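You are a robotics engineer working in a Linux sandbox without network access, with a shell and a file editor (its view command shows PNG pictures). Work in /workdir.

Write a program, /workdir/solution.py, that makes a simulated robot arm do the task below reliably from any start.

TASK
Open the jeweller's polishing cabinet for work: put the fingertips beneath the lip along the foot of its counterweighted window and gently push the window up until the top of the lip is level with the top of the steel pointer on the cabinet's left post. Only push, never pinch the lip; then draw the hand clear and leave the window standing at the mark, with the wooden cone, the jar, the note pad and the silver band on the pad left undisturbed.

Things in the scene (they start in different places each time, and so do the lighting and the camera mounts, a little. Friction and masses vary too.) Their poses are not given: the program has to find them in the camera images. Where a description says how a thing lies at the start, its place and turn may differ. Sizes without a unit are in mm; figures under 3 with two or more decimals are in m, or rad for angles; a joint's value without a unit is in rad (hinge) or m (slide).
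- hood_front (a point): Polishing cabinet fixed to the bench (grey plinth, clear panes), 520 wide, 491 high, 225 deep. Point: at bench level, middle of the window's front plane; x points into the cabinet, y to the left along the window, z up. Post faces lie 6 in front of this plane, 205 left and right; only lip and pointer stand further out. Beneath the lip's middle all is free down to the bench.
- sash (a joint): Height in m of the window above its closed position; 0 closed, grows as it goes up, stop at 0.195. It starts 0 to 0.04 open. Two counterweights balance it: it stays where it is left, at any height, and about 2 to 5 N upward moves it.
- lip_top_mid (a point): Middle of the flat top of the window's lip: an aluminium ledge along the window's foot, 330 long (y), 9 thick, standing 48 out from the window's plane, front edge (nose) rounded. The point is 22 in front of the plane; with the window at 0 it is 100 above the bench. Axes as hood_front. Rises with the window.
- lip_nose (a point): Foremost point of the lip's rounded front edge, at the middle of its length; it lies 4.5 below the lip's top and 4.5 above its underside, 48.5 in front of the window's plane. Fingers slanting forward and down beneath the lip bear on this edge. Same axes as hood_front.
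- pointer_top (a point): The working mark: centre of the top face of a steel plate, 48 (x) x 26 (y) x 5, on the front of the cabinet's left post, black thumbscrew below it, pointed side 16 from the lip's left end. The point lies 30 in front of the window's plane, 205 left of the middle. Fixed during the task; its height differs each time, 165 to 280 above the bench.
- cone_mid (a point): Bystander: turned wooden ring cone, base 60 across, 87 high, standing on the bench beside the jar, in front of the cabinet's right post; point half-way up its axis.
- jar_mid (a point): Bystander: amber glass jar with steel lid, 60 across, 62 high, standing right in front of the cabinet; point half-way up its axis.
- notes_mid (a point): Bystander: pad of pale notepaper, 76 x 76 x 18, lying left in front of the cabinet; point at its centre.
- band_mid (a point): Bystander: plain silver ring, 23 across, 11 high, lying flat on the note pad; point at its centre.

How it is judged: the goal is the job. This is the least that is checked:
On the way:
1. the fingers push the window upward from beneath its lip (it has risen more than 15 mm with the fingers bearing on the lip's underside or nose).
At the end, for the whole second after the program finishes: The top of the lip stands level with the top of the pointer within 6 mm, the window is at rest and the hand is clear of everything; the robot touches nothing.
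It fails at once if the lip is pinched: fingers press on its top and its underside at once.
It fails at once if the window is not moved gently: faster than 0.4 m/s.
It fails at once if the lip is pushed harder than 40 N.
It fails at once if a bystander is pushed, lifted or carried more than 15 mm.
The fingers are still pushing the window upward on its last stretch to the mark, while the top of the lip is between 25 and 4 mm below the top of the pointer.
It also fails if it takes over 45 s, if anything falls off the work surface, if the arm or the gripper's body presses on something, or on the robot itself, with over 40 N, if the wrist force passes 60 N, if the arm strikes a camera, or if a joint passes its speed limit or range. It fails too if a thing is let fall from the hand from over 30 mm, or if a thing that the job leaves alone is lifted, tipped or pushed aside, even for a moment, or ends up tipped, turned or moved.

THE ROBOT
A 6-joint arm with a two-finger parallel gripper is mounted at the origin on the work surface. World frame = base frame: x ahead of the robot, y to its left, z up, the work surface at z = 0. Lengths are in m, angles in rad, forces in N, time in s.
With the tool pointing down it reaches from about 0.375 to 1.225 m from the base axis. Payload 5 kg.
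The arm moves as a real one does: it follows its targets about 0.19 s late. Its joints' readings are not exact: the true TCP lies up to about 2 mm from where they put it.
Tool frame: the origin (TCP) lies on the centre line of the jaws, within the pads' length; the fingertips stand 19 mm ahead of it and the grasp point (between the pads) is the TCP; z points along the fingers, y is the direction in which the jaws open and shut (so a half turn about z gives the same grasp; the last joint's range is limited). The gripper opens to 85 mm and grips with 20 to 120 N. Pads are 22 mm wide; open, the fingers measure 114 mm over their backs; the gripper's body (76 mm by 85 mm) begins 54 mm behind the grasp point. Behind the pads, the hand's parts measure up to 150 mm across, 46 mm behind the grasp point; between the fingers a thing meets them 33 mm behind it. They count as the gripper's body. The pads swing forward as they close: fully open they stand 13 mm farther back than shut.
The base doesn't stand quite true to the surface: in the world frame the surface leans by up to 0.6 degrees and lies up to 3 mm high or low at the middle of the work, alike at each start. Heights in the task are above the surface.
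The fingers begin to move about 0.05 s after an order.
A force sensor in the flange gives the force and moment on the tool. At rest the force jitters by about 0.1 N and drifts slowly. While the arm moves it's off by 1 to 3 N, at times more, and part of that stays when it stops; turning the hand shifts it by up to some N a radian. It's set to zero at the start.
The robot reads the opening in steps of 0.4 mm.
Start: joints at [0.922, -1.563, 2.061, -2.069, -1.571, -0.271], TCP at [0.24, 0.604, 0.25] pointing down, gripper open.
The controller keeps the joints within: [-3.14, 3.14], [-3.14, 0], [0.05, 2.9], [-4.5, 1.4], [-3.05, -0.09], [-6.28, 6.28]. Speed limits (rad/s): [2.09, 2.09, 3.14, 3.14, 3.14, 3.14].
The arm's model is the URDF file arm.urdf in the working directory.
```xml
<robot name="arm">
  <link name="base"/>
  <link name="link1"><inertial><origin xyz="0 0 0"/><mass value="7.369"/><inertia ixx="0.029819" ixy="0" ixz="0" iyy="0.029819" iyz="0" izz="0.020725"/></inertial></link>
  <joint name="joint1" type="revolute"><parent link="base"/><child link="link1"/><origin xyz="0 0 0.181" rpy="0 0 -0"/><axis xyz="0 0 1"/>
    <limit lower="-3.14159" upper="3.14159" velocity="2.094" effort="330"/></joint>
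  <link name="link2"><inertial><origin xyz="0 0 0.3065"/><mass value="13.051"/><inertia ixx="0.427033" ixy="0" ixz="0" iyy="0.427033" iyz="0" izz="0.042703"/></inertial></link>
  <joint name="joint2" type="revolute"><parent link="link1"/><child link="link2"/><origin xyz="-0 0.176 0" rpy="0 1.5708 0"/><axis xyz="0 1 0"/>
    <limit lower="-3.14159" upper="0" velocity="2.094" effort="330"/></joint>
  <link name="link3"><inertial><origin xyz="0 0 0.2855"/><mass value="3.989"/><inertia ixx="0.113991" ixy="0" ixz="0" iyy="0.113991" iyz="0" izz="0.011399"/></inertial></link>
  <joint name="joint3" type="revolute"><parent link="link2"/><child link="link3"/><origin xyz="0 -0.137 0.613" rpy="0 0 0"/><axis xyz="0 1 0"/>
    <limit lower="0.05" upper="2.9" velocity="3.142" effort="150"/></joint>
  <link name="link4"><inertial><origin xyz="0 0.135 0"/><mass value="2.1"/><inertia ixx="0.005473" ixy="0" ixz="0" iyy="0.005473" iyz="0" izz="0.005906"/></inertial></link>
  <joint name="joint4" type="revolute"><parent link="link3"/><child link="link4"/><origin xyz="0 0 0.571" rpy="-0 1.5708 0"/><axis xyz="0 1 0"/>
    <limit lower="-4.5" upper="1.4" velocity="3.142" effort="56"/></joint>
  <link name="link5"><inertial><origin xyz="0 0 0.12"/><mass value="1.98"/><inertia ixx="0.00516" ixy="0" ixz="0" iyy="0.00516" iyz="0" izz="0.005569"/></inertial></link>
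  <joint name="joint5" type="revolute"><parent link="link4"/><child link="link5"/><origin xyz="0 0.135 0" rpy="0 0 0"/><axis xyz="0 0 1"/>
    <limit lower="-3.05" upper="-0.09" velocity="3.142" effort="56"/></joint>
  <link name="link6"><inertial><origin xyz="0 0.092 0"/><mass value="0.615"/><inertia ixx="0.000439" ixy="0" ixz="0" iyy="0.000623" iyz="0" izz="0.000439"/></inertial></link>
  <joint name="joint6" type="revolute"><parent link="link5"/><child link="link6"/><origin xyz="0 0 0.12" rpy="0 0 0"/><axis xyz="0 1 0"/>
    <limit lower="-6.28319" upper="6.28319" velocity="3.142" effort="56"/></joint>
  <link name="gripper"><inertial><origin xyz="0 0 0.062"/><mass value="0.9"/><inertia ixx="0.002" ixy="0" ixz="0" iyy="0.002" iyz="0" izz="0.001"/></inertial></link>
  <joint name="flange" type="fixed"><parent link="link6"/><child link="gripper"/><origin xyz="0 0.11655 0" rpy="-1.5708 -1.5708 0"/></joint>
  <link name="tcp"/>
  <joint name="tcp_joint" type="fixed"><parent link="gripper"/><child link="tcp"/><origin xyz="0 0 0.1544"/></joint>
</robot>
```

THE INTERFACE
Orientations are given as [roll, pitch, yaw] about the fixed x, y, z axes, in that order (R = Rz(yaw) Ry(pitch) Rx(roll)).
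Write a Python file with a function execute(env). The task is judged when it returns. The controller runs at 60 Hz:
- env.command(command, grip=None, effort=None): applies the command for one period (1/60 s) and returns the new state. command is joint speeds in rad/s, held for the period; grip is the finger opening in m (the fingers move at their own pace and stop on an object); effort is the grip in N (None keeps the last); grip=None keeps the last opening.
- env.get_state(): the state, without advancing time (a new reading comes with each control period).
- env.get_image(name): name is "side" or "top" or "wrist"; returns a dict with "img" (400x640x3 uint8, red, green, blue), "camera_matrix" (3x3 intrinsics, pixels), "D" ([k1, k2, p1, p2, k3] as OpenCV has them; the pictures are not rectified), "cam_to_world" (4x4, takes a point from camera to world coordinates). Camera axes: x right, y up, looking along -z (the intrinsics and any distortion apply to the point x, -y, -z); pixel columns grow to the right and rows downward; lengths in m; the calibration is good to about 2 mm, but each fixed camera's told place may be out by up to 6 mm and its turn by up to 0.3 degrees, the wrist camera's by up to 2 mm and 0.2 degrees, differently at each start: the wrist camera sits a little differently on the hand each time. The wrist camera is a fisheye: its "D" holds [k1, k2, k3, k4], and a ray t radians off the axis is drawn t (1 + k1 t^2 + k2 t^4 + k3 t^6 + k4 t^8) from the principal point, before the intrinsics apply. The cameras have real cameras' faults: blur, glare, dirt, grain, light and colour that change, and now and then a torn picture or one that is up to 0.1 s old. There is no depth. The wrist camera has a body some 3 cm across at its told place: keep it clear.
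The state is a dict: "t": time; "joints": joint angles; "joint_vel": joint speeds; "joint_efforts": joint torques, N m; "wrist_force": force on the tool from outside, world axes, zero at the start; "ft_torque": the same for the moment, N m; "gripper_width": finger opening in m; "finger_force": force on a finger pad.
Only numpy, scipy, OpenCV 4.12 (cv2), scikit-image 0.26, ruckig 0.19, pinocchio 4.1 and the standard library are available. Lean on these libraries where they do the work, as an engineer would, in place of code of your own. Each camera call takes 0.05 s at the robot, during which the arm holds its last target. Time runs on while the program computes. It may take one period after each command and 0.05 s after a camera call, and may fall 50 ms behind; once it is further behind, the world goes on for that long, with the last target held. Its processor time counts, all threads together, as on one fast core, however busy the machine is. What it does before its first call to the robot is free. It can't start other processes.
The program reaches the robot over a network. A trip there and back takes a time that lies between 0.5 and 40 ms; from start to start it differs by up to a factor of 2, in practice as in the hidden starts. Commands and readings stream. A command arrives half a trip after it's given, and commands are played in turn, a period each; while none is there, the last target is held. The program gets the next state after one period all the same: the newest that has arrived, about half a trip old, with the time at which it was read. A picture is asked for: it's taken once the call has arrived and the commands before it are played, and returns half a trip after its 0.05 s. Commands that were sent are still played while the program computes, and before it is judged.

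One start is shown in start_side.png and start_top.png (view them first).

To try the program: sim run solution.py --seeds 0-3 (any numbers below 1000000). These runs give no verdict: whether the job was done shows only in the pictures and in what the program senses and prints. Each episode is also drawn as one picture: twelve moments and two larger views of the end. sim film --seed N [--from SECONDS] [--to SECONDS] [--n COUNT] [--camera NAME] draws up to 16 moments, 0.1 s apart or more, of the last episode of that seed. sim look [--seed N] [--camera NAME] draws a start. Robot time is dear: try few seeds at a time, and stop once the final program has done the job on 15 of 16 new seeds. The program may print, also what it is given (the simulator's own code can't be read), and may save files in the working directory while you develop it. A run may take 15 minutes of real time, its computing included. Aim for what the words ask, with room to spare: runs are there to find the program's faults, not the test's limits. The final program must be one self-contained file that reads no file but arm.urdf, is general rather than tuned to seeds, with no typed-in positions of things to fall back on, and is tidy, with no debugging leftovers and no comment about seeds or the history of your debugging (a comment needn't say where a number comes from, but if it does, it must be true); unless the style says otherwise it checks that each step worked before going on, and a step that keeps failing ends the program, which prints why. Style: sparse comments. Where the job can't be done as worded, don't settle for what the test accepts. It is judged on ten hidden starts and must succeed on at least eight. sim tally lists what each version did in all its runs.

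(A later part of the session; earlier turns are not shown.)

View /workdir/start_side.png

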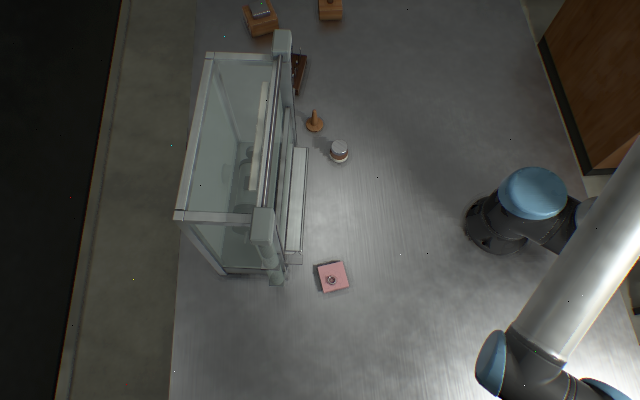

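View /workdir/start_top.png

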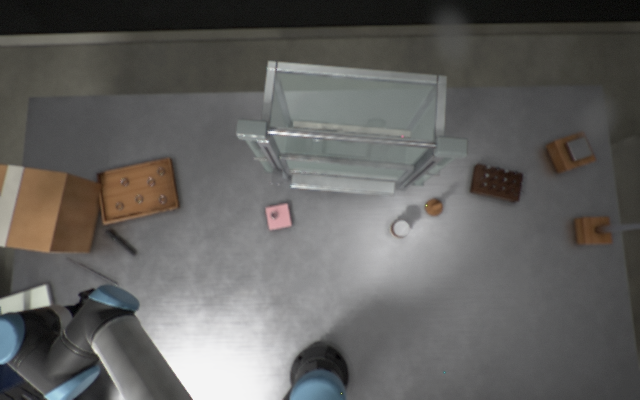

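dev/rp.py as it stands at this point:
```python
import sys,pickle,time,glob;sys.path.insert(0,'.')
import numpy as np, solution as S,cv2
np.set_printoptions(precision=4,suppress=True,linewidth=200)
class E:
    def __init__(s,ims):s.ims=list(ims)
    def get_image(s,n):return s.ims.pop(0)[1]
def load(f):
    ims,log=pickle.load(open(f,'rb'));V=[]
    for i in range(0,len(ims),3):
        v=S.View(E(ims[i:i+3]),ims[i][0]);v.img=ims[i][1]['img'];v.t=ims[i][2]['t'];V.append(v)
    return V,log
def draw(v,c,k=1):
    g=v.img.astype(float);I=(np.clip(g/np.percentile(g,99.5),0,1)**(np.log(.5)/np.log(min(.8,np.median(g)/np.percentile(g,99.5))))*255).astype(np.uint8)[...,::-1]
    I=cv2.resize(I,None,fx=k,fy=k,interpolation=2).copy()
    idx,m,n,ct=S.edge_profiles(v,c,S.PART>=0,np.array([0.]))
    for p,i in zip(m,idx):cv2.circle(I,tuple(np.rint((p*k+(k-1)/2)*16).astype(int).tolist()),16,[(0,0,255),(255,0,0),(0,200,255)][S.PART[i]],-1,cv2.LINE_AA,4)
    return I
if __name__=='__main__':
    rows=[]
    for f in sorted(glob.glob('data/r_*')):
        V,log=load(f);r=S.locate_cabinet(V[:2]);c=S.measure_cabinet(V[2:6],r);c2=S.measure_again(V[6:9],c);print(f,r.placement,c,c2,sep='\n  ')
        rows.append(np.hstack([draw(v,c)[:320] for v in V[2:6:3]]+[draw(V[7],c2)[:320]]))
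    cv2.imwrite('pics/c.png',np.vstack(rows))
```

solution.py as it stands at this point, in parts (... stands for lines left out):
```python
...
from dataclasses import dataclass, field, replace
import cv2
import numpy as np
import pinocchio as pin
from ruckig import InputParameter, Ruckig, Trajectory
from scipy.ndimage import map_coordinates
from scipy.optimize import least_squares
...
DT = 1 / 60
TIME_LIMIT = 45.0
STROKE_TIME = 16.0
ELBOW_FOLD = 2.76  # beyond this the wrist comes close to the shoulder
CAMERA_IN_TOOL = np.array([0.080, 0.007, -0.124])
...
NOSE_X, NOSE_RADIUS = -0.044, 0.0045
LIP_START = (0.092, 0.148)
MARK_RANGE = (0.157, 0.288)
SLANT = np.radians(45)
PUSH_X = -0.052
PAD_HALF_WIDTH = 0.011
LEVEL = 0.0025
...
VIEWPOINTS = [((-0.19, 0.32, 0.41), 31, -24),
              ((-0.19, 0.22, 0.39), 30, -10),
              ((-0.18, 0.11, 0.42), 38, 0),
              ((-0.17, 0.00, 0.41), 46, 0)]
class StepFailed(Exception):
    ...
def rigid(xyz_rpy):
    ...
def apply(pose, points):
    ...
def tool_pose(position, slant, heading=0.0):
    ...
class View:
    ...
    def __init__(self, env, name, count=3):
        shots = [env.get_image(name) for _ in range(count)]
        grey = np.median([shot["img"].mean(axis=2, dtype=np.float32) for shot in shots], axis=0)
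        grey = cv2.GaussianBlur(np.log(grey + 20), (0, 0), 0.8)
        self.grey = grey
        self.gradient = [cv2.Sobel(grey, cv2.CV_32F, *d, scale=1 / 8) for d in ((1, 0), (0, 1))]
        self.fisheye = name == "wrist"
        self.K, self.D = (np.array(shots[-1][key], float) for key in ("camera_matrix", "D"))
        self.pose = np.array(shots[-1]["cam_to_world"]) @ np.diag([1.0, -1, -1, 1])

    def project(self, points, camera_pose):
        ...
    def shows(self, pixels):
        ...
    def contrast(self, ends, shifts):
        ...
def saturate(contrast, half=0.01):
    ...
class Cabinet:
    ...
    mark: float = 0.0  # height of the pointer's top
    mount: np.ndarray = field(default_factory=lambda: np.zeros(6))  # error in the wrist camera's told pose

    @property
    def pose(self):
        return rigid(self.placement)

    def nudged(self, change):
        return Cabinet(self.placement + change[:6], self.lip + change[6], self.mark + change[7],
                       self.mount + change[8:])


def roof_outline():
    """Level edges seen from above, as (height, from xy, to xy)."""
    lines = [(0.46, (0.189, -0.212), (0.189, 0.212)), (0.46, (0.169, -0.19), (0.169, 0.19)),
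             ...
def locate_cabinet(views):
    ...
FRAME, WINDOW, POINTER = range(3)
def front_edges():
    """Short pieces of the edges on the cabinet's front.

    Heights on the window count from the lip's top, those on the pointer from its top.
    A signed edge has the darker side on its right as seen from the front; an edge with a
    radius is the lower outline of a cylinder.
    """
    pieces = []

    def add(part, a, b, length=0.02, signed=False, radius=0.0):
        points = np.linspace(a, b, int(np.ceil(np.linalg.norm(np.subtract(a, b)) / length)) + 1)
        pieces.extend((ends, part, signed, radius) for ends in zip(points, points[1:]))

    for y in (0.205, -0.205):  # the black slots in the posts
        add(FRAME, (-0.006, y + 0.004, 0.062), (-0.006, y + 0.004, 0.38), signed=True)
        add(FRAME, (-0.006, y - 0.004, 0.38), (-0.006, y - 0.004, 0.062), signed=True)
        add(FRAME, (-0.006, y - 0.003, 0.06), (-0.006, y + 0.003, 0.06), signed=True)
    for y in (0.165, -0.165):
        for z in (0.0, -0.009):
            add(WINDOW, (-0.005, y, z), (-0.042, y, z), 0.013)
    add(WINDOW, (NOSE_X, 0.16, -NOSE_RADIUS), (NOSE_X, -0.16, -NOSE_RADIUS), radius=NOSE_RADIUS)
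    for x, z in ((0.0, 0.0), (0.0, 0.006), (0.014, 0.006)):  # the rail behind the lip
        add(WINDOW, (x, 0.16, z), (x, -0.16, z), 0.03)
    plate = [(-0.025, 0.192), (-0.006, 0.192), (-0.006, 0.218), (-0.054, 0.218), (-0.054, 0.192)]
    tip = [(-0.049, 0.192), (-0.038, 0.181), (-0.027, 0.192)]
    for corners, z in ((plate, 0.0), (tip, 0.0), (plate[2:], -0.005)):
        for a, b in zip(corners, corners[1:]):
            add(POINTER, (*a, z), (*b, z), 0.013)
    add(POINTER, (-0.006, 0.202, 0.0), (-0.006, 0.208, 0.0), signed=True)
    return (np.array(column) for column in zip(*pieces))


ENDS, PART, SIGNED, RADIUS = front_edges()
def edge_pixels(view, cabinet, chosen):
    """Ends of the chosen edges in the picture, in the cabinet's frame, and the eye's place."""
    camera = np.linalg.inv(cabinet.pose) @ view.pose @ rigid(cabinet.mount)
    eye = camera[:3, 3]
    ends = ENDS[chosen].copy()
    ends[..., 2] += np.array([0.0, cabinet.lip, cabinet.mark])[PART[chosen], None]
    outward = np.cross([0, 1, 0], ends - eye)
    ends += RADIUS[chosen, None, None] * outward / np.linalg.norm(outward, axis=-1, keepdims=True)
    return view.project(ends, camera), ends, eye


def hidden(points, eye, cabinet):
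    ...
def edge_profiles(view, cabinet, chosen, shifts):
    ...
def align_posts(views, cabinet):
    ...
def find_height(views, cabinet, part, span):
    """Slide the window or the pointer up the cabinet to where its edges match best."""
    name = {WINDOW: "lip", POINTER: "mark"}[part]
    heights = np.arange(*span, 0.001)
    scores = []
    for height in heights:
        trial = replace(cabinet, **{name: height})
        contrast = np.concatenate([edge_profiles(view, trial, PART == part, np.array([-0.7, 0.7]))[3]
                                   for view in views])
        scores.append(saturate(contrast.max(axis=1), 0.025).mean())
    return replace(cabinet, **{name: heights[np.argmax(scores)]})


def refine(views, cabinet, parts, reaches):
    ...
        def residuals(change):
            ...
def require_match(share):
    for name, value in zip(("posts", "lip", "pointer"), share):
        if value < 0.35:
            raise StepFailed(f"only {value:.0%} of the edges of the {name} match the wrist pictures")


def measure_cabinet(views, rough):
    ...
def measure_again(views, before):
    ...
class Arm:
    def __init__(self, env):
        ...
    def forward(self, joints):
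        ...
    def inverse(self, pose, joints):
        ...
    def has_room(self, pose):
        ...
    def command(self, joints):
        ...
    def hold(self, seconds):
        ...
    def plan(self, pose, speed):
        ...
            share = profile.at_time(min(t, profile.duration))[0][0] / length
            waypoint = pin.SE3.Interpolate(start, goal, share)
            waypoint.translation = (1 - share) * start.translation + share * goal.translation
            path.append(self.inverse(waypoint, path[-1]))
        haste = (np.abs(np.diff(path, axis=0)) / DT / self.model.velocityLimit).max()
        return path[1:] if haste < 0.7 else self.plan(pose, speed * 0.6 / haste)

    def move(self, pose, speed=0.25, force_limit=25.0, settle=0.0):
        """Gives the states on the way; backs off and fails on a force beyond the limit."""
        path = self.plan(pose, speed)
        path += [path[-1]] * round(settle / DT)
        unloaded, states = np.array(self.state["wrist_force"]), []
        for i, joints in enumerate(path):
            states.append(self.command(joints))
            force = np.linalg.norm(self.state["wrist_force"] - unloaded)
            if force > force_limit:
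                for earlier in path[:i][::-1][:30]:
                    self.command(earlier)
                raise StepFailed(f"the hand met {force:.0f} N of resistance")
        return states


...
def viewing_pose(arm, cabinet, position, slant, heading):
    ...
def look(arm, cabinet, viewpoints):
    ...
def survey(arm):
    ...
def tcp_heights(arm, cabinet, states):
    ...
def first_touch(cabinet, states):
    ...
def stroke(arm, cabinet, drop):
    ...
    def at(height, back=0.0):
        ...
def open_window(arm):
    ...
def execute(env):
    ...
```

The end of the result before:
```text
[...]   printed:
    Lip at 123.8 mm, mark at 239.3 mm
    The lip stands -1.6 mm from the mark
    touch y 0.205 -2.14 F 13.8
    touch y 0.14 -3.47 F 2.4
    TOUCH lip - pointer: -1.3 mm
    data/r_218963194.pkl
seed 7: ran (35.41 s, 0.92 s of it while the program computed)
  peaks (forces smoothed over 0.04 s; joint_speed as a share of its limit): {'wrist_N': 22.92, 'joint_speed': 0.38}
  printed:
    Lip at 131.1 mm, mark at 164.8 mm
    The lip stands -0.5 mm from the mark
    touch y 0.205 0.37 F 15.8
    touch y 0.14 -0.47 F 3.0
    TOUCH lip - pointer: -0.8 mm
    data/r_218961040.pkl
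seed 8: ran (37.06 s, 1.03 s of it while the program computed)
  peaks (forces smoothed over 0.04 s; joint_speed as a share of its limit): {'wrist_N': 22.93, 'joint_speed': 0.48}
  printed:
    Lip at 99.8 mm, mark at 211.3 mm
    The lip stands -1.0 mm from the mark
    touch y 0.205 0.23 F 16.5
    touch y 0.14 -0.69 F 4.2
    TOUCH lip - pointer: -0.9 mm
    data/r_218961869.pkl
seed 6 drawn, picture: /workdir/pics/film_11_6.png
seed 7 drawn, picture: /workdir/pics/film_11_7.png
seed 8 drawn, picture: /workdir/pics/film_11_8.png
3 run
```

```bash
cd /workdir; cat > dev/neg.py <<'E'
import sys;sys.path.insert(0,'dev')
from rp import *
rng=np.random.default_rng(0)
for f in sorted(glob.glob('data/r_*')):
    V,log=load(f);r=S.locate_cabinet(V[:2]);c=S.measure_cabinet(V[2:6],r);W=V[2:6]
    sh=lambda c:S.refine(W,c,[0,1,2],(2.5,2))[1]
    print(f,'good',sh(c).round(2),'bad',[sh(S.replace(c,lip=c.lip+d,mark=c.mark+d))[1:].round(2).tolist() for d in(-.03,-.012,.012,.03)],sh(c.nudged(np.r_[.02,.02,np.zeros(12)])).round(2))
    e=[]
    for k in range(4):
        r2=S.Cabinet(c.placement*[1,1,0,0,0,1]+rng.choice([-1,1],6)*[.02,.02,0,0,0,.04]);c2=S.measure_cabinet(W,r2);e.append(round((c2.mark-c2.lip-c.mark+c.lip)*1e3,1))
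    F=np.array([s['wrist_force'] for s in log if s['t']<V[2].t]);print('   perturbed',np.array(e),'first move force',np.linalg.norm(F,axis=1).max().round(1))
E
OMP_NUM_THREADS=1 python dev/neg.py; OMP_NUM_THREADS=1 python dev/margin.py 4
```

```text
data/r_218661443.pkl good [0.95 0.83 0.74] bad [[0.65, 0.42], [0.37, 0.44], [0.63, 0.46], [0.43, 0.42]] [0.34 0.51 0.44]
   perturbed [-0.1 -0.  -0.  -0.1] first move force 7.2
data/r_218663032.pkl good [1.   0.9  0.67] bad [[0.64, 0.37], [0.4, 0.35], [0.56, 0.44], [0.42, 0.28]] [0.39 0.44 0.35]
   perturbed [0. 0. 0. 0.] first move force 4.7
data/r_218673972.pkl good [1.   0.87 0.75] bad [[0.5, 0.51], [0.31, 0.34], [0.5, 0.28], [0.28, 0.3]] [0.31 0.4  0.41]
   perturbed [-0.1 -0.   0.   0. ] first move force 5.5
data/r_218676184.pkl good [1.   0.88 0.73] bad [[0.51, 0.32], [0.36, 0.31], [0.55, 0.38], [0.27, 0.31]] [0.37 0.37 0.31]
   perturbed [ 0.  -0.   0.  -0.1] first move force 12.4
data/r_218961040.pkl good [1.   0.87 0.75] bad [[0.48, 0.33], [0.35, 0.45], [0.55, 0.39], [0.3, 0.51]] [0.25 0.43 0.47]
   perturbed [0.  0.  0.  0.1] first move force 7.4
data/r_218961869.pkl good [0.96 0.87 0.73] bad [[0.54, 0.29], [0.29, 0.5], [0.57, 0.44], [0.37, 0.26]] [0.24 0.3  0.24]
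   perturbed [-0. -0. -0.  0.] first move force 14.6
data/r_218963194.pkl good [0.95 0.89 0.87] bad [[0.53, 0.41], [0.3, 0.52], [0.27, 0.58], [0.43, 0.42]] [0.43 0.48 0.44]
   perturbed [-0. -0. -0. -0.] first move force 11.8
data/r_218961040.pkl
  coarse 0.56 / 0.34 | lip 0.74/0.41@+17 | mark 0.68/0.37@+64 [1.   0.87 0.75] | lip 0.76/0.43@-26 [1.   0.93 0.74] 
  pose [ 677.4   49.5   -0.    -9.5    7.3 -108.5] rough err [3. 5. 9.] lip 131.1 mark 164.8 err -0.5 drop 18.7 step 3.5 mech err -0.1
data/r_218961869.pkl
  coarse 0.54 / 0.38 | lip 0.76/0.50@+25 | mark 0.60/0.43@-54 [0.96 0.88 0.71] | lip 0.72/0.55@-73 [0.93 0.96 0.76] 
  pose [647.7 111.1   2.6  -9.4   4.4 113.5] rough err [ 0. -1. 12.] lip 99.8 mark 211.3 err -1.0 drop 18.2 step 2.1 mech err -0.1
data/r_218963194.pkl
  coarse 0.52 / 0.37 | lip 0.70/0.40@+20 | mark 0.58/0.39@-72 [0.95 0.89 0.87] | lip 0.65/0.46@-65 [0.95 0.94 0.69] 
  pose [684.1 -54.    2.6  -8.1   2.2 -50.9] rough err [4. 8. 1.] lip 123.8 mark 239.3 err -1.6 drop 18.7 step 2.8 mech err -0.1
```

```bash
cd /workdir; python - <<'E'
s=open('solution.py').read()
def rep(a,b):
    global s
    assert s.count(a)==1,a
    s=s.replace(a,b)
rep("""    for name, value in zip(("posts", "lip", "pointer"), share):
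        if value < 0.35:""","""    for name, value, least in zip(("posts", "lip", "pointer"), share, (0.65, 0.65, 0.45)):
        if value < least:""")
rep("""    scores = []
    for height in heights:
""","""    scores = np.zeros(len(heights))
    for i, height in enumerate(heights):
""")
rep("""        scores.append(saturate(contrast.max(axis=1), 0.025).mean())
    return replace(cabinet, **{name: heights[np.argmax(scores)]})
""","""        scores[i] = saturate(contrast.max(axis=1), 0.025).mean()
    best = heights[scores.argmax()]
    if not scores.max() > 1.08 * scores[np.abs(heights - best) > 0.01].max():
        raise StepFailed(f"the height of the {name} is not clear in the wrist pictures")
    return replace(cabinet, **{name: best})
""")
rep("force_limit=25.0","force_limit=32.0")
rep("""        grey = cv2.GaussianBlur(np.log(grey + 20), (0, 0), 0.8)
        self.grey = grey
        self.gradient = [cv2.Sobel(grey,""","""        self.grey = cv2.GaussianBlur(np.log(grey + 20), (0, 0), 0.8)
        self.gradient = [cv2.Sobel(self.grey,""")
rep("""    def nudged(self, change):
""","""    def nudged(self, change):
        \"\"\"A copy with the 14 values of all fields, in their order, changed.\"\"\"
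""")
rep('''"""Ends of the chosen edges in the picture, in the cabinet's frame, and the eye's place."""''','''"""The chosen edges' ends as pixels; then the same ends and the eye in the cabinet's frame."""''')
rep("""    pieces = []

""","""    pieces = []

""")
open('solution.py','w').write(s)
E
OMP_NUM_THREADS=1 python dev/rp.py >/dev/null && sim run solution.py --seeds 100-107
```

```text
seed 100: ran (26.62 s, 0.9 s of it while the program computed)
  peaks (forces smoothed over 0.04 s; joint_speed as a share of its limit): {'wrist_N': 6.09, 'joint_speed': 0.39}
  printed:
    Lip at 123.0 mm, mark at 252.2 mm
    The lip stands -0.8 mm from the mark
seed 101: ran (26.35 s, 0.92 s of it while the program computed)
  peaks (forces smoothed over 0.04 s; joint_speed as a share of its limit): {'wrist_N': 4.46, 'joint_speed': 0.38}
  printed:
    Lip at 138.7 mm, mark at 265.3 mm
    The lip stands -0.9 mm from the mark
seed 102: ran (26.53 s, 0.89 s of it while the program computed)
  peaks (forces smoothed over 0.04 s; joint_speed as a share of its limit): {'wrist_N': 3.76, 'joint_speed': 0.49}
  printed:
    Lip at 138.4 mm, mark at 266.6 mm
    The lip stands -1.2 mm from the mark
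seed 103: ran (25.5 s, 0.78 s of it while the program computed)
  peaks (forces smoothed over 0.04 s; joint_speed as a share of its limit): {'wrist_N': 7.14, 'joint_speed': 0.6}
  printed:
    Lip at 125.6 mm, mark at 196.2 mm
    The lip stands -0.6 mm from the mark
seed 104: ran (26.54 s, 0.85 s of it while the program computed)
  peaks (forces smoothed over 0.04 s; joint_speed as a share of its limit): {'wrist_N': 3.59, 'joint_speed': 0.39}
  printed:
    Lip at 121.2 mm, mark at 245.3 mm
    The lip stands -1.0 mm from the mark
seed 105: ran (26.76 s, 0.88 s of it while the program computed)
  peaks (forces smoothed over 0.04 s; joint_speed as a share of its limit): {'wrist_N': 3.01, 'joint_speed': 0.4}
  printed:
    Lip at 121.0 mm, mark at 263.9 mm
    The lip stands -0.5 mm from the mark
seed 106: ran (26.03 s, 0.81 s of it while the program computed)
  peaks (forces smoothed over 0.04 s; joint_speed as a share of its limit): {'wrist_N': 2.59, 'joint_speed': 0.4}
  printed:
    Lip at 108.3 mm, mark at 198.6 mm
    The lip stands -0.8 mm from the mark
seed 107: ran (26.32 s, 0.86 s of it while the program computed)
  peaks (forces smoothed over 0.04 s; joint_speed as a share of its limit): {'wrist_N': 4.46, 'joint_speed': 0.52}
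  printed:
    Lip at 102.7 mm, mark at 209.4 mm
    The lip stands -1.1 mm from the mark
seed 100 drawn, picture: /workdir/pics/film_19_100.png
seed 101 drawn, picture: /workdir/pics/film_19_101.png
seed 102 drawn, picture: /workdir/pics/film_19_102.png
seed 103 drawn, picture: /workdir/pics/film_19_103.png
seed 104 drawn, picture: /workdir/pics/film_19_104.png
seed 105 drawn, picture: /workdir/pics/film_19_105.png
seed 106 drawn, picture: /workdir/pics/film_19_106.png
seed 107 drawn, picture: /workdir/pics/film_19_107.png
8 run
```

View /workdir/pics/film_19_103.png

```bash
cd /workdir; sim film --seed 107 --from 11 --to 19.5 --n 12 --camera wrist; cat solution.py
```

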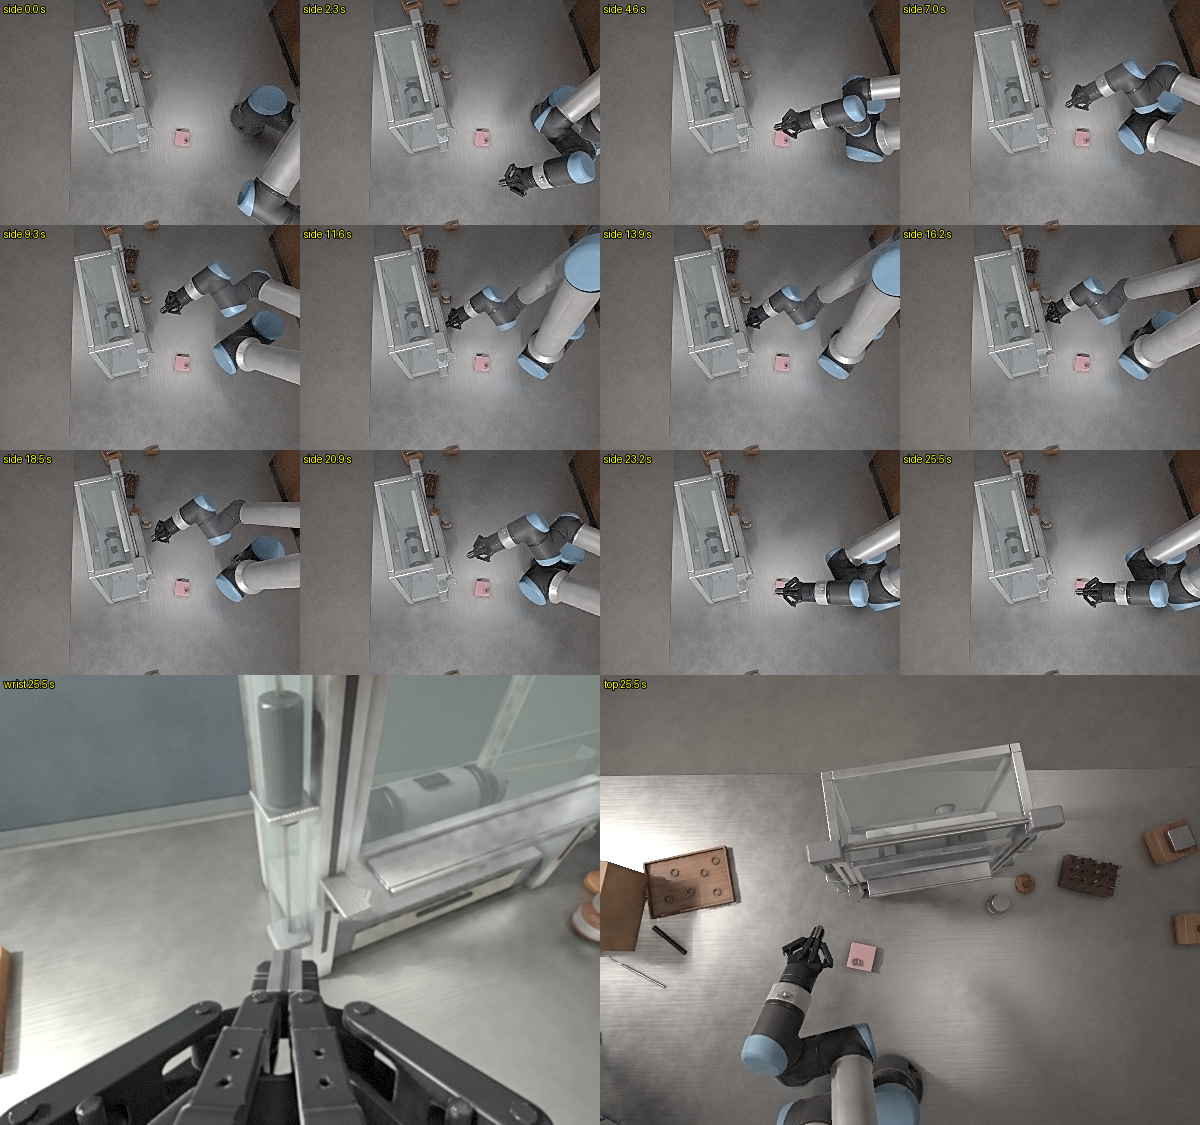

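```text
picture: /workdir/pics/part_0_107.png
"""Push the polishing cabinet's window up until its lip is level with the pointer.

The fixed cameras place the cabinet roughly; an edge model fitted to wrist pictures gives
its pose and the heights of lip and pointer. The shut fingers feel for the lip from below,
raise it by the difference, and a second look checks the result.
"""
from dataclasses import dataclass, field, replace

import cv2
import numpy as np
import pinocchio as pin
from ruckig import InputParameter, Ruckig, Trajectory
from scipy.ndimage import map_coordinates
from scipy.optimize import least_squares

cv2.setNumThreads(1)

DT = 1 / 60
TIME_LIMIT = 45.0
STROKE_TIME = 16.0
ELBOW_FOLD = 2.76  # beyond this the wrist comes close to the shoulder
CAMERA_IN_TOOL = np.array([0.080, 0.007, -0.124])

# Lengths below are in the cabinet's frame: x inwards, y to the left, z up.
NOSE_X, NOSE_RADIUS = -0.044, 0.0045
LIP_START = (0.092, 0.148)
MARK_RANGE = (0.157, 0.288)
SLANT = np.radians(45)
PUSH_X = -0.052
PAD_HALF_WIDTH = 0.011
LEVEL = 0.0025

# Camera position, the tool's slant below the horizontal and its heading (degrees).
VIEWPOINTS = [((-0.19, 0.32, 0.41), 31, -24),
              ((-0.19, 0.22, 0.39), 30, -10),
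              ((-0.18, 0.11, 0.42), 38, 0),
              ((-0.17, 0.00, 0.41), 46, 0)]


class StepFailed(Exception):
    pass


def rigid(xyz_rpy):
    return pin.SE3(pin.rpy.rpyToMatrix(xyz_rpy[3:]), xyz_rpy[:3]).homogeneous


def apply(pose, points):
    return points @ pose[:3, :3].T + pose[:3, 3]


def tool_pose(position, slant, heading=0.0):
    """Jaws level, wrist camera uppermost."""
    return rigid(np.r_[position, np.pi, slant - np.pi / 2, heading])


# ---------------------------------------------------------------- pictures

class View:
    """The median of a few pictures taken at rest, as gradients of log brightness."""

    def __init__(self, env, name, count=3):
        shots = [env.get_image(name) for _ in range(count)]
        grey = np.median([shot["img"].mean(axis=2, dtype=np.float32) for shot in shots], axis=0)
        self.grey = cv2.GaussianBlur(np.log(grey + 20), (0, 0), 0.8)
        self.gradient = [cv2.Sobel(self.grey, cv2.CV_32F, *d, scale=1 / 8) for d in ((1, 0), (0, 1))]
        self.fisheye = name == "wrist"
        self.K, self.D = (np.array(shots[-1][key], float) for key in ("camera_matrix", "D"))
        self.pose = np.array(shots[-1]["cam_to_world"]) @ np.diag([1.0, -1, -1, 1])

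    def project(self, points, camera_pose):
        local = apply(np.linalg.inv(camera_pose), points).reshape(-1, 1, 3)
        local[..., 2] = np.maximum(local[..., 2], 1e-3)
        project = cv2.fisheye.projectPoints if self.fisheye else cv2.projectPoints
        pixels = project(local, np.zeros(3), np.zeros(3), self.K, self.D)[0]
        return pixels.reshape(*points.shape[:-1], 2)

    def shows(self, pixels):
        """Whether wrist pixels lie within the picture and above the shut fingers."""
        u, v = pixels[..., 0], pixels[..., 1]
        fingers = 250 + 0.45 * np.maximum(np.abs(u - 300) - 60, 0)
        return (u > 5) & (u < 634) & (v > 5) & (v < fingers)

    def contrast(self, ends, shifts):
        """Mean gradient across each segment (N, 2, 2), moved sideways by each shift."""
        along = ends[:, 1] - ends[:, 0]
        normal = along[:, ::-1] * [1, -1] / (np.linalg.norm(along, axis=1, keepdims=True) + 1e-9)
        line = ends[:, :1] + np.linspace(0.06, 0.94, 10)[:, None] * along[:, None]
        at = line[:, :, None] + shifts[:, None] * normal[:, None, None]
        gx, gy = (map_coordinates(g, [at[..., 1], at[..., 0]], order=1).mean(axis=1)
                  for g in self.gradient)
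        return gx * normal[:, :1] + gy * normal[:, 1:], normal


def saturate(contrast, half=0.01):
    return contrast / (np.abs(contrast) + half)


# ---------------------------------------------------------------- the cabinet

@dataclass
class Cabinet:
    placement: np.ndarray  # x, y, z, roll, pitch, yaw
    lip: float = 0.0  # height of the lip's top
    mark: float = 0.0  # height of the pointer's top
    mount: np.ndarray = field(default_factory=lambda: np.zeros(6))  # error in the wrist camera's told pose

    @property
    def pose(self):
        return rigid(self.placement)

    def nudged(self, change):
        """A copy with the 14 values of all fields, in their order, changed."""
        return Cabinet(self.placement + change[:6], self.lip + change[6], self.mark + change[7],
                       self.mount + change[8:])


def roof_outline():
    """Level edges seen from above, as (height, from xy, to xy)."""
    lines = [(0.46, (0.189, -0.212), (0.189, 0.212)), (0.46, (0.169, -0.19), (0.169, 0.19)),
             (0.12, (-0.048, -0.165), (-0.048, 0.165))]
    for s in (1, -1):
        lines += [(0.46, (0.05, s * y), (0.185, s * y)) for y in (0.192, 0.212)]
        lines += [(0.491, (x, s * 0.192), (x, s * 0.258)) for x in (-0.008, 0.03)]
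        lines += [(0.491, (-0.008, s * y), (0.03, s * y)) for y in (0.192, 0.258)]
        lines += [(0.12, (-0.048, s * 0.165), (0.0, s * 0.165))]
    return lines


def locate_cabinet(views):
    """Slide and turn the roof's outline over the bench within reach of the arm."""
    cell, corner, margin = 0.004, np.array([0.05, -0.76]), 90
    grid = np.stack(np.mgrid[:320, :380], axis=-1) * cell + corner
    rows, cols = grid.shape[0] - 2 * margin, grid.shape[1] - 2 * margin
    outline = roof_outline()
    slopes = {}
    for height in {line[0] for line in outline}:
        sparse = np.dstack([grid[::4, ::4] + 1.5 * cell, np.full(grid[::4, ::4].shape[:2], height)])
        slopes[height] = []
        for view in views:
            pixels = cv2.resize(view.project(sparse, view.pose).astype(np.float32), None, fx=4, fy=4)
            plan = cv2.remap(view.grey, pixels, None, cv2.INTER_LINEAR, borderMode=cv2.BORDER_REPLICATE)
            slopes[height].append(np.gradient(plan))

    best = []
    for yaw in np.arange(-0.6, 0.601, 0.025):
        c, s = float(np.cos(yaw)), float(np.sin(yaw))
        evidence = {}
        for height, plans in slopes.items():
            lean = [saturate(np.abs(c * gx + s * gy), 0.02) - saturate(np.abs(c * gy - s * gx), 0.02)
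                    for gx, gy in plans]
            for along_y, sign in ((True, 1), (False, -1)):
                evidence[height, along_y] = sum(cv2.dilate(sign * m, np.ones((2, 2))) for m in lean)
        score, weight = np.zeros((rows, cols), np.float32), 0.0
        for height, a, b in outline:
            along_y = a[0] == b[0]
            count = int(np.hypot(*np.subtract(a, b)) / (0.016 if along_y else 0.008)) + 1
            for point in np.linspace(a, b, count) @ [[c, s], [-s, c]]:
                i, j = margin + np.round(point / cell).astype(int)
                score += evidence[height, along_y][i:i + rows, j:j + cols]
                weight += len(views)
        i, j = np.unravel_index(score.argmax(), score.shape)
        best.append((score[i, j] / weight, *(grid[i + margin, j + margin] - cell / 2), yaw))
    score, x, y, yaw = max(best)
    if score < 0.2:
        raise StepFailed(f"no cabinet in the fixed cameras' pictures (match {score:.2f})")
    return Cabinet(np.array([x, y, 0, 0, 0, yaw]))


FRAME, WINDOW, POINTER = range(3)


def front_edges():
    """Short pieces of the edges on the cabinet's front.

    Heights on the window count from the lip's top, those on the pointer from its top.
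    A signed edge has the darker side on its right as seen from the front; an edge with a
    radius is the lower outline of a cylinder.
    """
    pieces = []

    def add(part, a, b, length=0.02, signed=False, radius=0.0):
        points = np.linspace(a, b, int(np.ceil(np.linalg.norm(np.subtract(a, b)) / length)) + 1)
        pieces.extend((ends, part, signed, radius) for ends in zip(points, points[1:]))

    for y in (0.205, -0.205):  # the black slots in the posts
        add(FRAME, (-0.006, y + 0.004, 0.062), (-0.006, y + 0.004, 0.38), signed=True)
        add(FRAME, (-0.006, y - 0.004, 0.38), (-0.006, y - 0.004, 0.062), signed=True)
        add(FRAME, (-0.006, y - 0.003, 0.06), (-0.006, y + 0.003, 0.06), signed=True)
    for y in (0.165, -0.165):
        for z in (0.0, -0.009):
            add(WINDOW, (-0.005, y, z), (-0.042, y, z), 0.013)
    add(WINDOW, (NOSE_X, 0.16, -NOSE_RADIUS), (NOSE_X, -0.16, -NOSE_RADIUS), radius=NOSE_RADIUS)
    for x, z in ((0.0, 0.0), (0.0, 0.006), (0.014, 0.006)):  # the rail behind the lip
        add(WINDOW, (x, 0.16, z), (x, -0.16, z), 0.03)
    plate = [(-0.025, 0.192), (-0.006, 0.192), (-0.006, 0.218), (-0.054, 0.218), (-0.054, 0.192)]
    tip = [(-0.049, 0.192), (-0.038, 0.181), (-0.027, 0.192)]
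    for corners, z in ((plate, 0.0), (tip, 0.0), (plate[2:], -0.005)):
        for a, b in zip(corners, corners[1:]):
            add(POINTER, (*a, z), (*b, z), 0.013)
    add(POINTER, (-0.006, 0.202, 0.0), (-0.006, 0.208, 0.0), signed=True)
    return (np.array(column) for column in zip(*pieces))


ENDS, PART, SIGNED, RADIUS = front_edges()


def edge_pixels(view, cabinet, chosen):
    """The chosen edges' ends as pixels; then the same ends and the eye in the cabinet's frame."""
    camera = np.linalg.inv(cabinet.pose) @ view.pose @ rigid(cabinet.mount)
    eye = camera[:3, 3]
    ends = ENDS[chosen].copy()
    ends[..., 2] += np.array([0.0, cabinet.lip, cabinet.mark])[PART[chosen], None]
    outward = np.cross([0, 1, 0], ends - eye)
    ends += RADIUS[chosen, None, None] * outward / np.linalg.norm(outward, axis=-1, keepdims=True)
    return view.project(ends, camera), ends, eye


def hidden(points, eye, cabinet):
    """Whether the lip, the pointer or the thumbscrew lies between the eye and the points."""
    lip, mark = cabinet.lip, cabinet.mark
    boxes = np.array([[(-0.045, -0.1645, lip - 0.0085), (-0.003, 0.1645, lip - 0.0005)],
                      [(-0.0535, 0.1925, mark - 0.0045), (-0.0065, 0.2175, mark - 0.0005)],
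                      [(-0.03, 0.194, mark - 0.032), (-0.0065, 0.216, mark - 0.006)]])
    reach = (boxes - eye) / (points - eye + 1e-9)[..., None, None, :]
    enter, leave = reach.min(axis=-2).max(axis=-1), reach.max(axis=-2).min(axis=-1)
    return ((enter < leave) & (enter < 1)).any(axis=-1)


def edge_profiles(view, cabinet, chosen, shifts):
    """For the chosen edges that show: indices, midpoints, normals and contrast by shift."""
    pixels, ends, eye = edge_pixels(view, cabinet, chosen)
    seen = (view.shows(pixels) & ~hidden(ends, eye, cabinet)).all(axis=1)
    index = np.flatnonzero(chosen)[seen]
    contrast, normal = view.contrast(pixels[seen], shifts)
    contrast = np.where(SIGNED[index, None], contrast, np.abs(contrast))
    return index, pixels[seen].mean(axis=1), normal, contrast


def align_posts(views, cabinet):
    """Try all small shifts and turns of the cabinet for the best match of the posts' slots."""
    nudges = np.eye(14)[[0, 1, 5]] * [[0.0015], [0.0015], [0.006]]
    trials = np.mgrid[-17:18, -17:18, -9:10].reshape(3, -1).T
    shifts = np.arange(-70.0, 71)
    score = np.zeros(len(trials))
    for view in views:
        index, middle, normal, contrast = edge_profiles(view, cabinet, PART == FRAME, shifts)
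        slope = []
        for nudge in nudges:
            moved = edge_pixels(view, cabinet.nudged(nudge), index)[0]
            slope.append(((moved.mean(axis=1) - middle) * normal).sum(axis=1))
        strength = cv2.blur(saturate(contrast, 0.03), (3, 1))
        column = np.clip(np.rint(trials @ slope - shifts[0]).astype(int), 0, len(shifts) - 1)
        score += strength[np.arange(len(index)), column].sum(axis=1)
    return cabinet.nudged(trials[score.argmax()] @ nudges)


def find_height(views, cabinet, part, span):
    """Slide the window or the pointer up the cabinet to where its edges match best."""
    name = {WINDOW: "lip", POINTER: "mark"}[part]
    heights = np.arange(*span, 0.001)
    scores = np.zeros(len(heights))
    for i, height in enumerate(heights):
        trial = replace(cabinet, **{name: height})
        contrast = np.concatenate([edge_profiles(view, trial, PART == part, np.array([-0.7, 0.7]))[3]
                                   for view in views])
        scores[i] = saturate(contrast.max(axis=1), 0.025).mean()
    best = heights[scores.argmax()]
    if not scores.max() > 1.08 * scores[np.abs(heights - best) > 0.01].max():
        raise StepFailed(f"the height of the {name} is not clear in the wrist pictures")
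    return replace(cabinet, **{name: best})


def refine(views, cabinet, parts, reaches):
    """Fit to the strongest edges near the model's; also gives each part's share of matches."""
    chosen = np.isin(PART, parts)
    for reach in reaches:
        shifts = np.arange(-reach, reach + 0.1, 0.25)
        matches, shown = [], np.zeros(3)
        for view in views:
            index, middle, normal, contrast = edge_profiles(view, cabinet, chosen, shifts)
            peak, strength = contrast.argmax(axis=1), contrast.max(axis=1)
            found = (peak > 0) & (peak < len(shifts) - 1) & (strength > 0.003)
            target = middle + shifts[peak, None] * normal
            shown += np.bincount(PART[index], minlength=3)
            if found.any():
                matches.append((view, index[found], target[found], normal[found],
                                saturate(strength[found])))
        if not matches:
            raise StepFailed("the wrist pictures show none of the cabinet's edges")

        def residuals(change):
            trial = cabinet.nudged(change / 1000)
            misses = [((edge_pixels(view, trial, index)[0].mean(axis=1) - target) * normal).sum(axis=1)
                      * weight for view, index, target, normal, weight in matches]
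            priors = [0.02 * change, trial.placement[2:5] / [0.004, 0.01, 0.01], trial.mount / 0.002]
            return np.concatenate(misses + priors)

        fit = least_squares(residuals, np.zeros(14), loss="cauchy", f_scale=0.7, max_nfev=12, ftol=1e-4)
        cabinet = cabinet.nudged(fit.x / 1000)
    part = PART[np.concatenate([match[1] for match in matches])]
    close = np.abs(fit.fun[:len(part)]) < 1.0
    return cabinet, np.bincount(part[close], minlength=3) / np.maximum(shown, 1)


def require_match(share):
    for name, value, least in zip(("posts", "lip", "pointer"), share, (0.65, 0.65, 0.45)):
        if value < least:
            raise StepFailed(f"only {value:.0%} of the edges of the {name} match the wrist pictures")


def measure_cabinet(views, rough):
    cabinet, _ = refine(views, align_posts(views, rough), [FRAME], (5, 3))
    cabinet = find_height(views, cabinet, WINDOW, LIP_START)
    cabinet = find_height(views, cabinet, POINTER, MARK_RANGE)
    cabinet, share = refine(views, cabinet, [FRAME, WINDOW, POINTER], (2.5, 2, 2))
    require_match(share)
    return cabinet


def measure_again(views, before):
    cabinet = find_height(views, before, WINDOW, (before.lip - 0.005, before.mark + 0.02))
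    cabinet, share = refine(views, cabinet, [FRAME, WINDOW, POINTER], (2.5, 2))
    require_match(share)
    return cabinet


# ---------------------------------------------------------------- the arm

class Arm:
    def __init__(self, env):
        self.model = pin.buildModelFromUrdf("arm.urdf")
        self.data = self.model.createData()
        self.tcp = self.model.getFrameId("tcp")
        self.env = env
        self.state = env.get_state()
        self.target = np.array(self.state["joints"])

    def forward(self, joints):
        pin.framesForwardKinematics(self.model, self.data, np.asarray(joints))
        return self.data.oMf[self.tcp].copy()

    def inverse(self, pose, joints):
        for _ in range(40):
            error = pin.log6(self.forward(joints).actInv(pose)).vector
            if np.linalg.norm(error) < 1e-6:
                break
            jacobian = pin.computeFrameJacobian(self.model, self.data, joints, self.tcp)
            step = np.linalg.solve(jacobian, error)
            joints = joints + step / max(1.0, np.abs(step).max() / 0.2)
        room = np.minimum(joints - self.model.lowerPositionLimit, self.model.upperPositionLimit - joints)
        if np.linalg.norm(error) > 1e-4 or room.min() < 0.02:
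            raise StepFailed("the path leaves the arm's reach")
        return joints

    def has_room(self, pose):
        try:
            return self.inverse(pin.SE3(pose), self.target)[2] < ELBOW_FOLD
        except StepFailed:
            return False

    def command(self, joints):
        self.state = self.env.command((joints - self.target) / DT, grip=0.0, effort=40)
        self.target = joints
        return self.state

    def hold(self, seconds):
        return [self.command(self.target) for _ in range(round(seconds / DT))]

    def plan(self, pose, speed):
        """Joint targets along a straight line, slowed if a joint would turn too fast."""
        start, goal = self.forward(self.target), pin.SE3(pose)
        turn = np.linalg.norm(pin.log3(start.rotation.T @ goal.rotation))
        length = max(np.linalg.norm(goal.translation - start.translation), 0.25 * turn, 1e-6)
        request, profile = InputParameter(1), Trajectory(1)
        request.current_position, request.target_position = [0.0], [length]
        request.max_velocity, request.max_acceleration, request.max_jerk = [speed], [3 * speed], [20 * speed]
        Ruckig(1).calculate(request, profile)
        path = [self.target]
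        for t in np.arange(DT, profile.duration + DT, DT):
            share = profile.at_time(min(t, profile.duration))[0][0] / length
            waypoint = pin.SE3.Interpolate(start, goal, share)
            waypoint.translation = (1 - share) * start.translation + share * goal.translation
            path.append(self.inverse(waypoint, path[-1]))
        haste = (np.abs(np.diff(path, axis=0)) / DT / self.model.velocityLimit).max()
        return path[1:] if haste < 0.7 else self.plan(pose, speed * 0.6 / haste)

    def move(self, pose, speed=0.25, force_limit=32.0, settle=0.0):
        """Gives the states on the way; backs off and fails on a force beyond the limit."""
        path = self.plan(pose, speed)
        path += [path[-1]] * round(settle / DT)
        unloaded, states = np.array(self.state["wrist_force"]), []
        for i, joints in enumerate(path):
            states.append(self.command(joints))
            force = np.linalg.norm(self.state["wrist_force"] - unloaded)
            if force > force_limit:
                for earlier in path[:i][::-1][:30]:
                    self.command(earlier)
                raise StepFailed(f"the hand met {force:.0f} N of resistance")
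        return states


# ---------------------------------------------------------------- the job

def viewing_pose(arm, cabinet, position, slant, heading):
    """The viewpoint's tool pose, made higher and steeper where the arm is cramped."""
    for step in range(10):
        pose = tool_pose(np.add(position, (0, 0, 0.01 * step)), *np.radians([slant + 1.5 * step, heading]))
        pose[:3, 3] -= pose[:3, :3] @ CAMERA_IN_TOOL
        if arm.has_room(cabinet.pose @ pose):
            return cabinet.pose @ pose
    raise StepFailed("the arm has no room to look at the cabinet")


def look(arm, cabinet, viewpoints):
    views = []
    for viewpoint in viewpoints:
        arm.move(viewing_pose(arm, cabinet, *viewpoint), settle=0.5)
        views.append(View(arm.env, "wrist"))
    return views


def survey(arm):
    for attempts_left in (1, 0):
        try:
            rough = locate_cabinet([View(arm.env, name) for name in ("top", "side")])
            return measure_cabinet(look(arm, rough, VIEWPOINTS), rough)
        except StepFailed as failure:
            if not attempts_left:
                raise
            print(f"Looking again: {failure}")


def tcp_heights(arm, cabinet, states):
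    positions = np.array([arm.forward(state["joints"]).translation for state in states])
    return apply(np.linalg.inv(cabinet.pose), positions)[:, 2]


def first_touch(cabinet, states):
    """Index of the state at which the lip's load steps onto the hand, or None."""
    load = np.array([state["wrist_force"] for state in states]) @ cabinet.pose[:3, :3] @ [-0.3, 0, -0.95]
    splits = np.arange(10, len(load) - 10)
    steps = np.array([load[i:].mean() - load[:i].mean() for i in splits])
    best = np.argmax(steps * np.sqrt(splits * (len(load) - splits)))
    return splits[best] if steps[best] > 1.0 else None


def stroke(arm, cabinet, drop):
    """Push the lip to the mark and draw back.

    `drop` is how far the TCP is expected below the lip's top when the fingers bear on the
    nose. Gives the drop as felt, or None if the lip was not felt.
    """
    def at(height, back=0.0):
        return cabinet.pose @ tool_pose((PUSH_X - back, 0.0, height + back * np.tan(SLANT)), SLANT)

    if arm.state["gripper_width"] > 0.004:
        raise StepFailed("the fingers did not shut")
    beneath = cabinet.lip - drop - 0.012
    arm.move(at(beneath, back=0.045), settle=0.1)
    arm.move(at(beneath), 0.06, force_limit=10, settle=0.3)

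    height = min(cabinet.lip + 0.008, cabinet.mark) - drop
    states = arm.move(at(height), 0.012, force_limit=15, settle=0.4)
    touch, felt_drop = first_touch(cabinet, states), None
    if touch is not None:
        heights = tcp_heights(arm, cabinet, states)
        felt_drop, sag = cabinet.lip - heights[touch], height - heights[-1]
        height = cabinet.mark - felt_drop + sag
        arm.move(at(height), 0.05, force_limit=15, settle=0.5)

    arm.move(at(height - 0.010, back=0.003), 0.04, force_limit=15)
    arm.move(at(height - 0.010, back=0.05), 0.12, force_limit=15)
    return felt_drop


def open_window(arm):
    cabinet = survey(arm)
    print(f"Lip at {cabinet.lip * 1000:.1f} mm, mark at {cabinet.mark * 1000:.1f} mm")
    drop = NOSE_RADIUS + (NOSE_RADIUS + PAD_HALF_WIDTH) / np.cos(SLANT) + (PUSH_X - NOSE_X) * np.tan(SLANT)
    while arm.state["t"] < TIME_LIMIT - STROKE_TIME:
        felt_drop = stroke(arm, cabinet, drop)
        if felt_drop is None:
            print("The fingers did not feel the lip")
        else:
            drop = felt_drop
        cabinet = measure_again(look(arm, cabinet, VIEWPOINTS[2::-1]), cabinet)
        error = cabinet.lip - cabinet.mark
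        print(f"The lip stands {error * 1000:+.1f} mm from the mark")
        if abs(error) <= LEVEL:
            return
        if error > 0:
            raise StepFailed("the window stands above the mark")
    raise StepFailed("the window stands below the mark and there is no time for another stroke")


def execute(env):
    arm = Arm(env)
    try:
        open_window(arm)
    except StepFailed as failure:
        print(f"Stopped: {failure}")
    arm.hold(0.3)
```

View /workdir/pics/part_0_107.png

```bash
cd /workdir; sim run solution.py --seeds 108-115; cp solution.py dev/short.py; cat >> dev/short.py <<'E'

_s=stroke;N=[]
def stroke(arm,c,d):
    N.append(1);return _s(arm,replace(c,mark=c.mark-.004) if len(N)==1 else c,d)
E
sim run dev/short.py --seeds 9; sim tally
```

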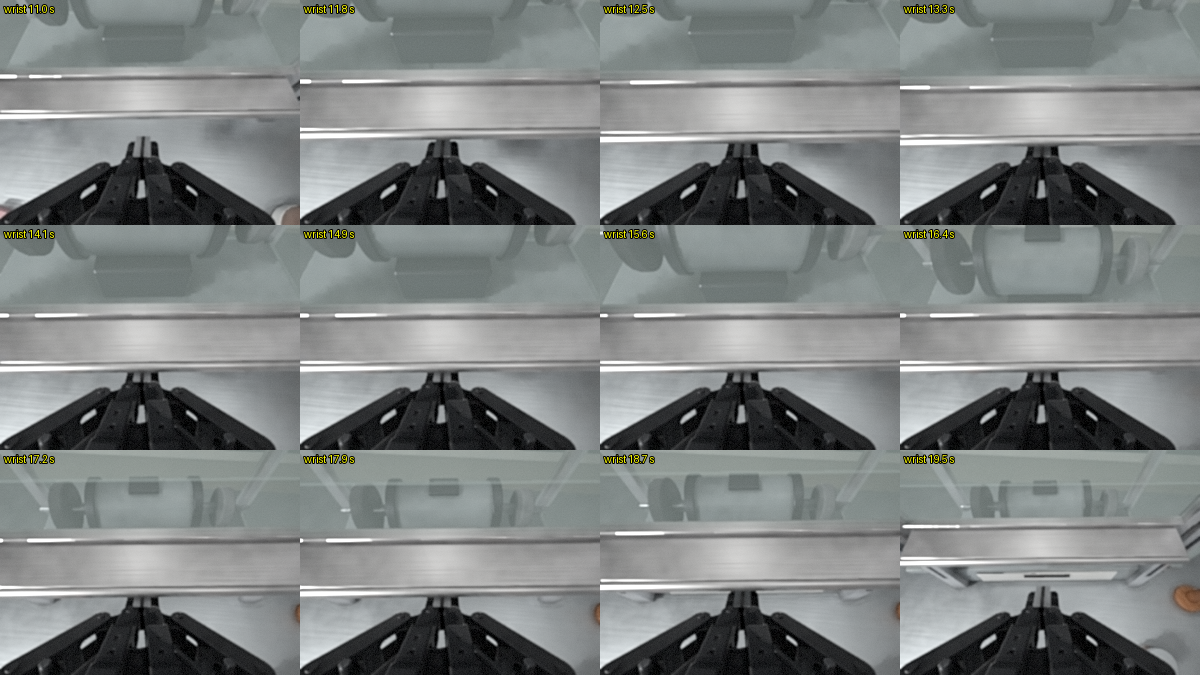

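```text
seed 108: ran (25.9 s, 0.86 s of it while the program computed)
  peaks (forces smoothed over 0.04 s; joint_speed as a share of its limit): {'wrist_N': 4.65, 'joint_speed': 0.46}
  printed:
    Lip at 113.3 mm, mark at 215.8 mm
    The lip stands -0.9 mm from the mark
seed 109: ran (25.25 s, 0.79 s of it while the program computed)
  peaks (forces smoothed over 0.04 s; joint_speed as a share of its limit): {'wrist_N': 3.23, 'joint_speed': 0.45}
  printed:
    Lip at 117.6 mm, mark at 178.9 mm
    The lip stands -1.1 mm from the mark
seed 110: ran (25.31 s, 0.86 s of it while the program computed)
  peaks (forces smoothed over 0.04 s; joint_speed as a share of its limit): {'wrist_N': 4.47, 'joint_speed': 0.46}
  printed:
    Lip at 99.0 mm, mark at 167.9 mm
    The lip stands -0.6 mm from the mark
seed 111: ran (26.96 s, 0.97 s of it while the program computed)
  peaks (forces smoothed over 0.04 s; joint_speed as a share of its limit): {'wrist_N': 4.54, 'joint_speed': 0.58}
  printed:
    Lip at 105.3 mm, mark at 252.4 mm
    The lip stands -1.7 mm from the mark
seed 112: ran (27.43 s, 0.9 s of it while the program computed)
  peaks (forces smoothed over 0.04 s; joint_speed as a share of its limit): {'wrist_N': 2.95, 'joint_speed': 0.42}
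  printed:
    Lip at 108.0 mm, mark at 256.1 mm
    The lip stands -1.1 mm from the mark
seed 113: ran (26.24 s, 0.76 s of it while the program computed)
  peaks (forces smoothed over 0.04 s; joint_speed as a share of its limit): {'wrist_N': 8.83, 'joint_speed': 0.45}
  printed:
    Lip at 97.5 mm, mark at 218.8 mm
    The lip stands -0.5 mm from the mark
seed 114: ran (25.72 s, 0.84 s of it while the program computed)
  peaks (forces smoothed over 0.04 s; joint_speed as a share of its limit): {'wrist_N': 3.7, 'joint_speed': 0.57}
  printed:
    Lip at 131.0 mm, mark at 211.0 mm
    The lip stands -1.3 mm from the mark
seed 115: ran (26.65 s, 0.84 s of it while the program computed)
  peaks (forces smoothed over 0.04 s; joint_speed as a share of its limit): {'wrist_N': 3.01, 'joint_speed': 0.41}
  printed:
    Lip at 104.5 mm, mark at 233.5 mm
    The lip stands -0.8 mm from the mark
seed 108 drawn, picture: /workdir/pics/film_27_108.png
seed 109 drawn, picture: /workdir/pics/film_27_109.png
seed 110 drawn, picture: /workdir/pics/film_27_110.png
seed 111 drawn, picture: /workdir/pics/film_27_111.png
seed 112 drawn, picture: /workdir/pics/film_27_112.png
seed 113 drawn, picture: /workdir/pics/film_27_113.png
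seed 114 drawn, picture: /workdir/pics/film_27_114.png
seed 115 drawn, picture: /workdir/pics/film_27_115.png
8 run
seed 9: ran (40.97 s, 0.97 s of it while the program computed)
  peaks (forces smoothed over 0.04 s; joint_speed as a share of its limit): {'wrist_N': 7.86, 'joint_speed': 0.42}
  printed:
    Lip at 97.0 mm, mark at 260.5 mm
    The lip stands -5.1 mm from the mark
    The lip stands -0.2 mm from the mark
seed 9 drawn, picture: /workdir/pics/film_28_9.png
1 run
version 1, dev/probe0.py: 2 runs, on seeds 0-1; peak wrist force 0 N, highest fall 0 mm, largest shift of a thing to be left alone 0 mm
version 2, dev/probe1.py: 2 runs, on seeds 0-1; peak wrist force 4 N, highest fall 0 mm, largest shift of a thing to be left alone 0 mm
version 3, dev/rec.py: 4 runs, on seeds 2-5; peak wrist force 9 N, highest fall 0 mm, largest shift of a thing to be left alone 0 mm
version 4, dev/touch.py: 3 runs, on seeds 6-8; peak wrist force 23 N, highest fall 0 mm, largest shift of a thing to be left alone 0 mm
version 5, solution.py as it stands: 16 runs, on seeds 100-115; peak wrist force 9 N, highest fall 0 mm, largest shift of a thing to be left alone 0 mm
version 6, dev/short.py: 1 runs, on seeds 9; peak wrist force 8 N, highest fall 0 mm, largest shift of a thing to be left alone 0 mm
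```

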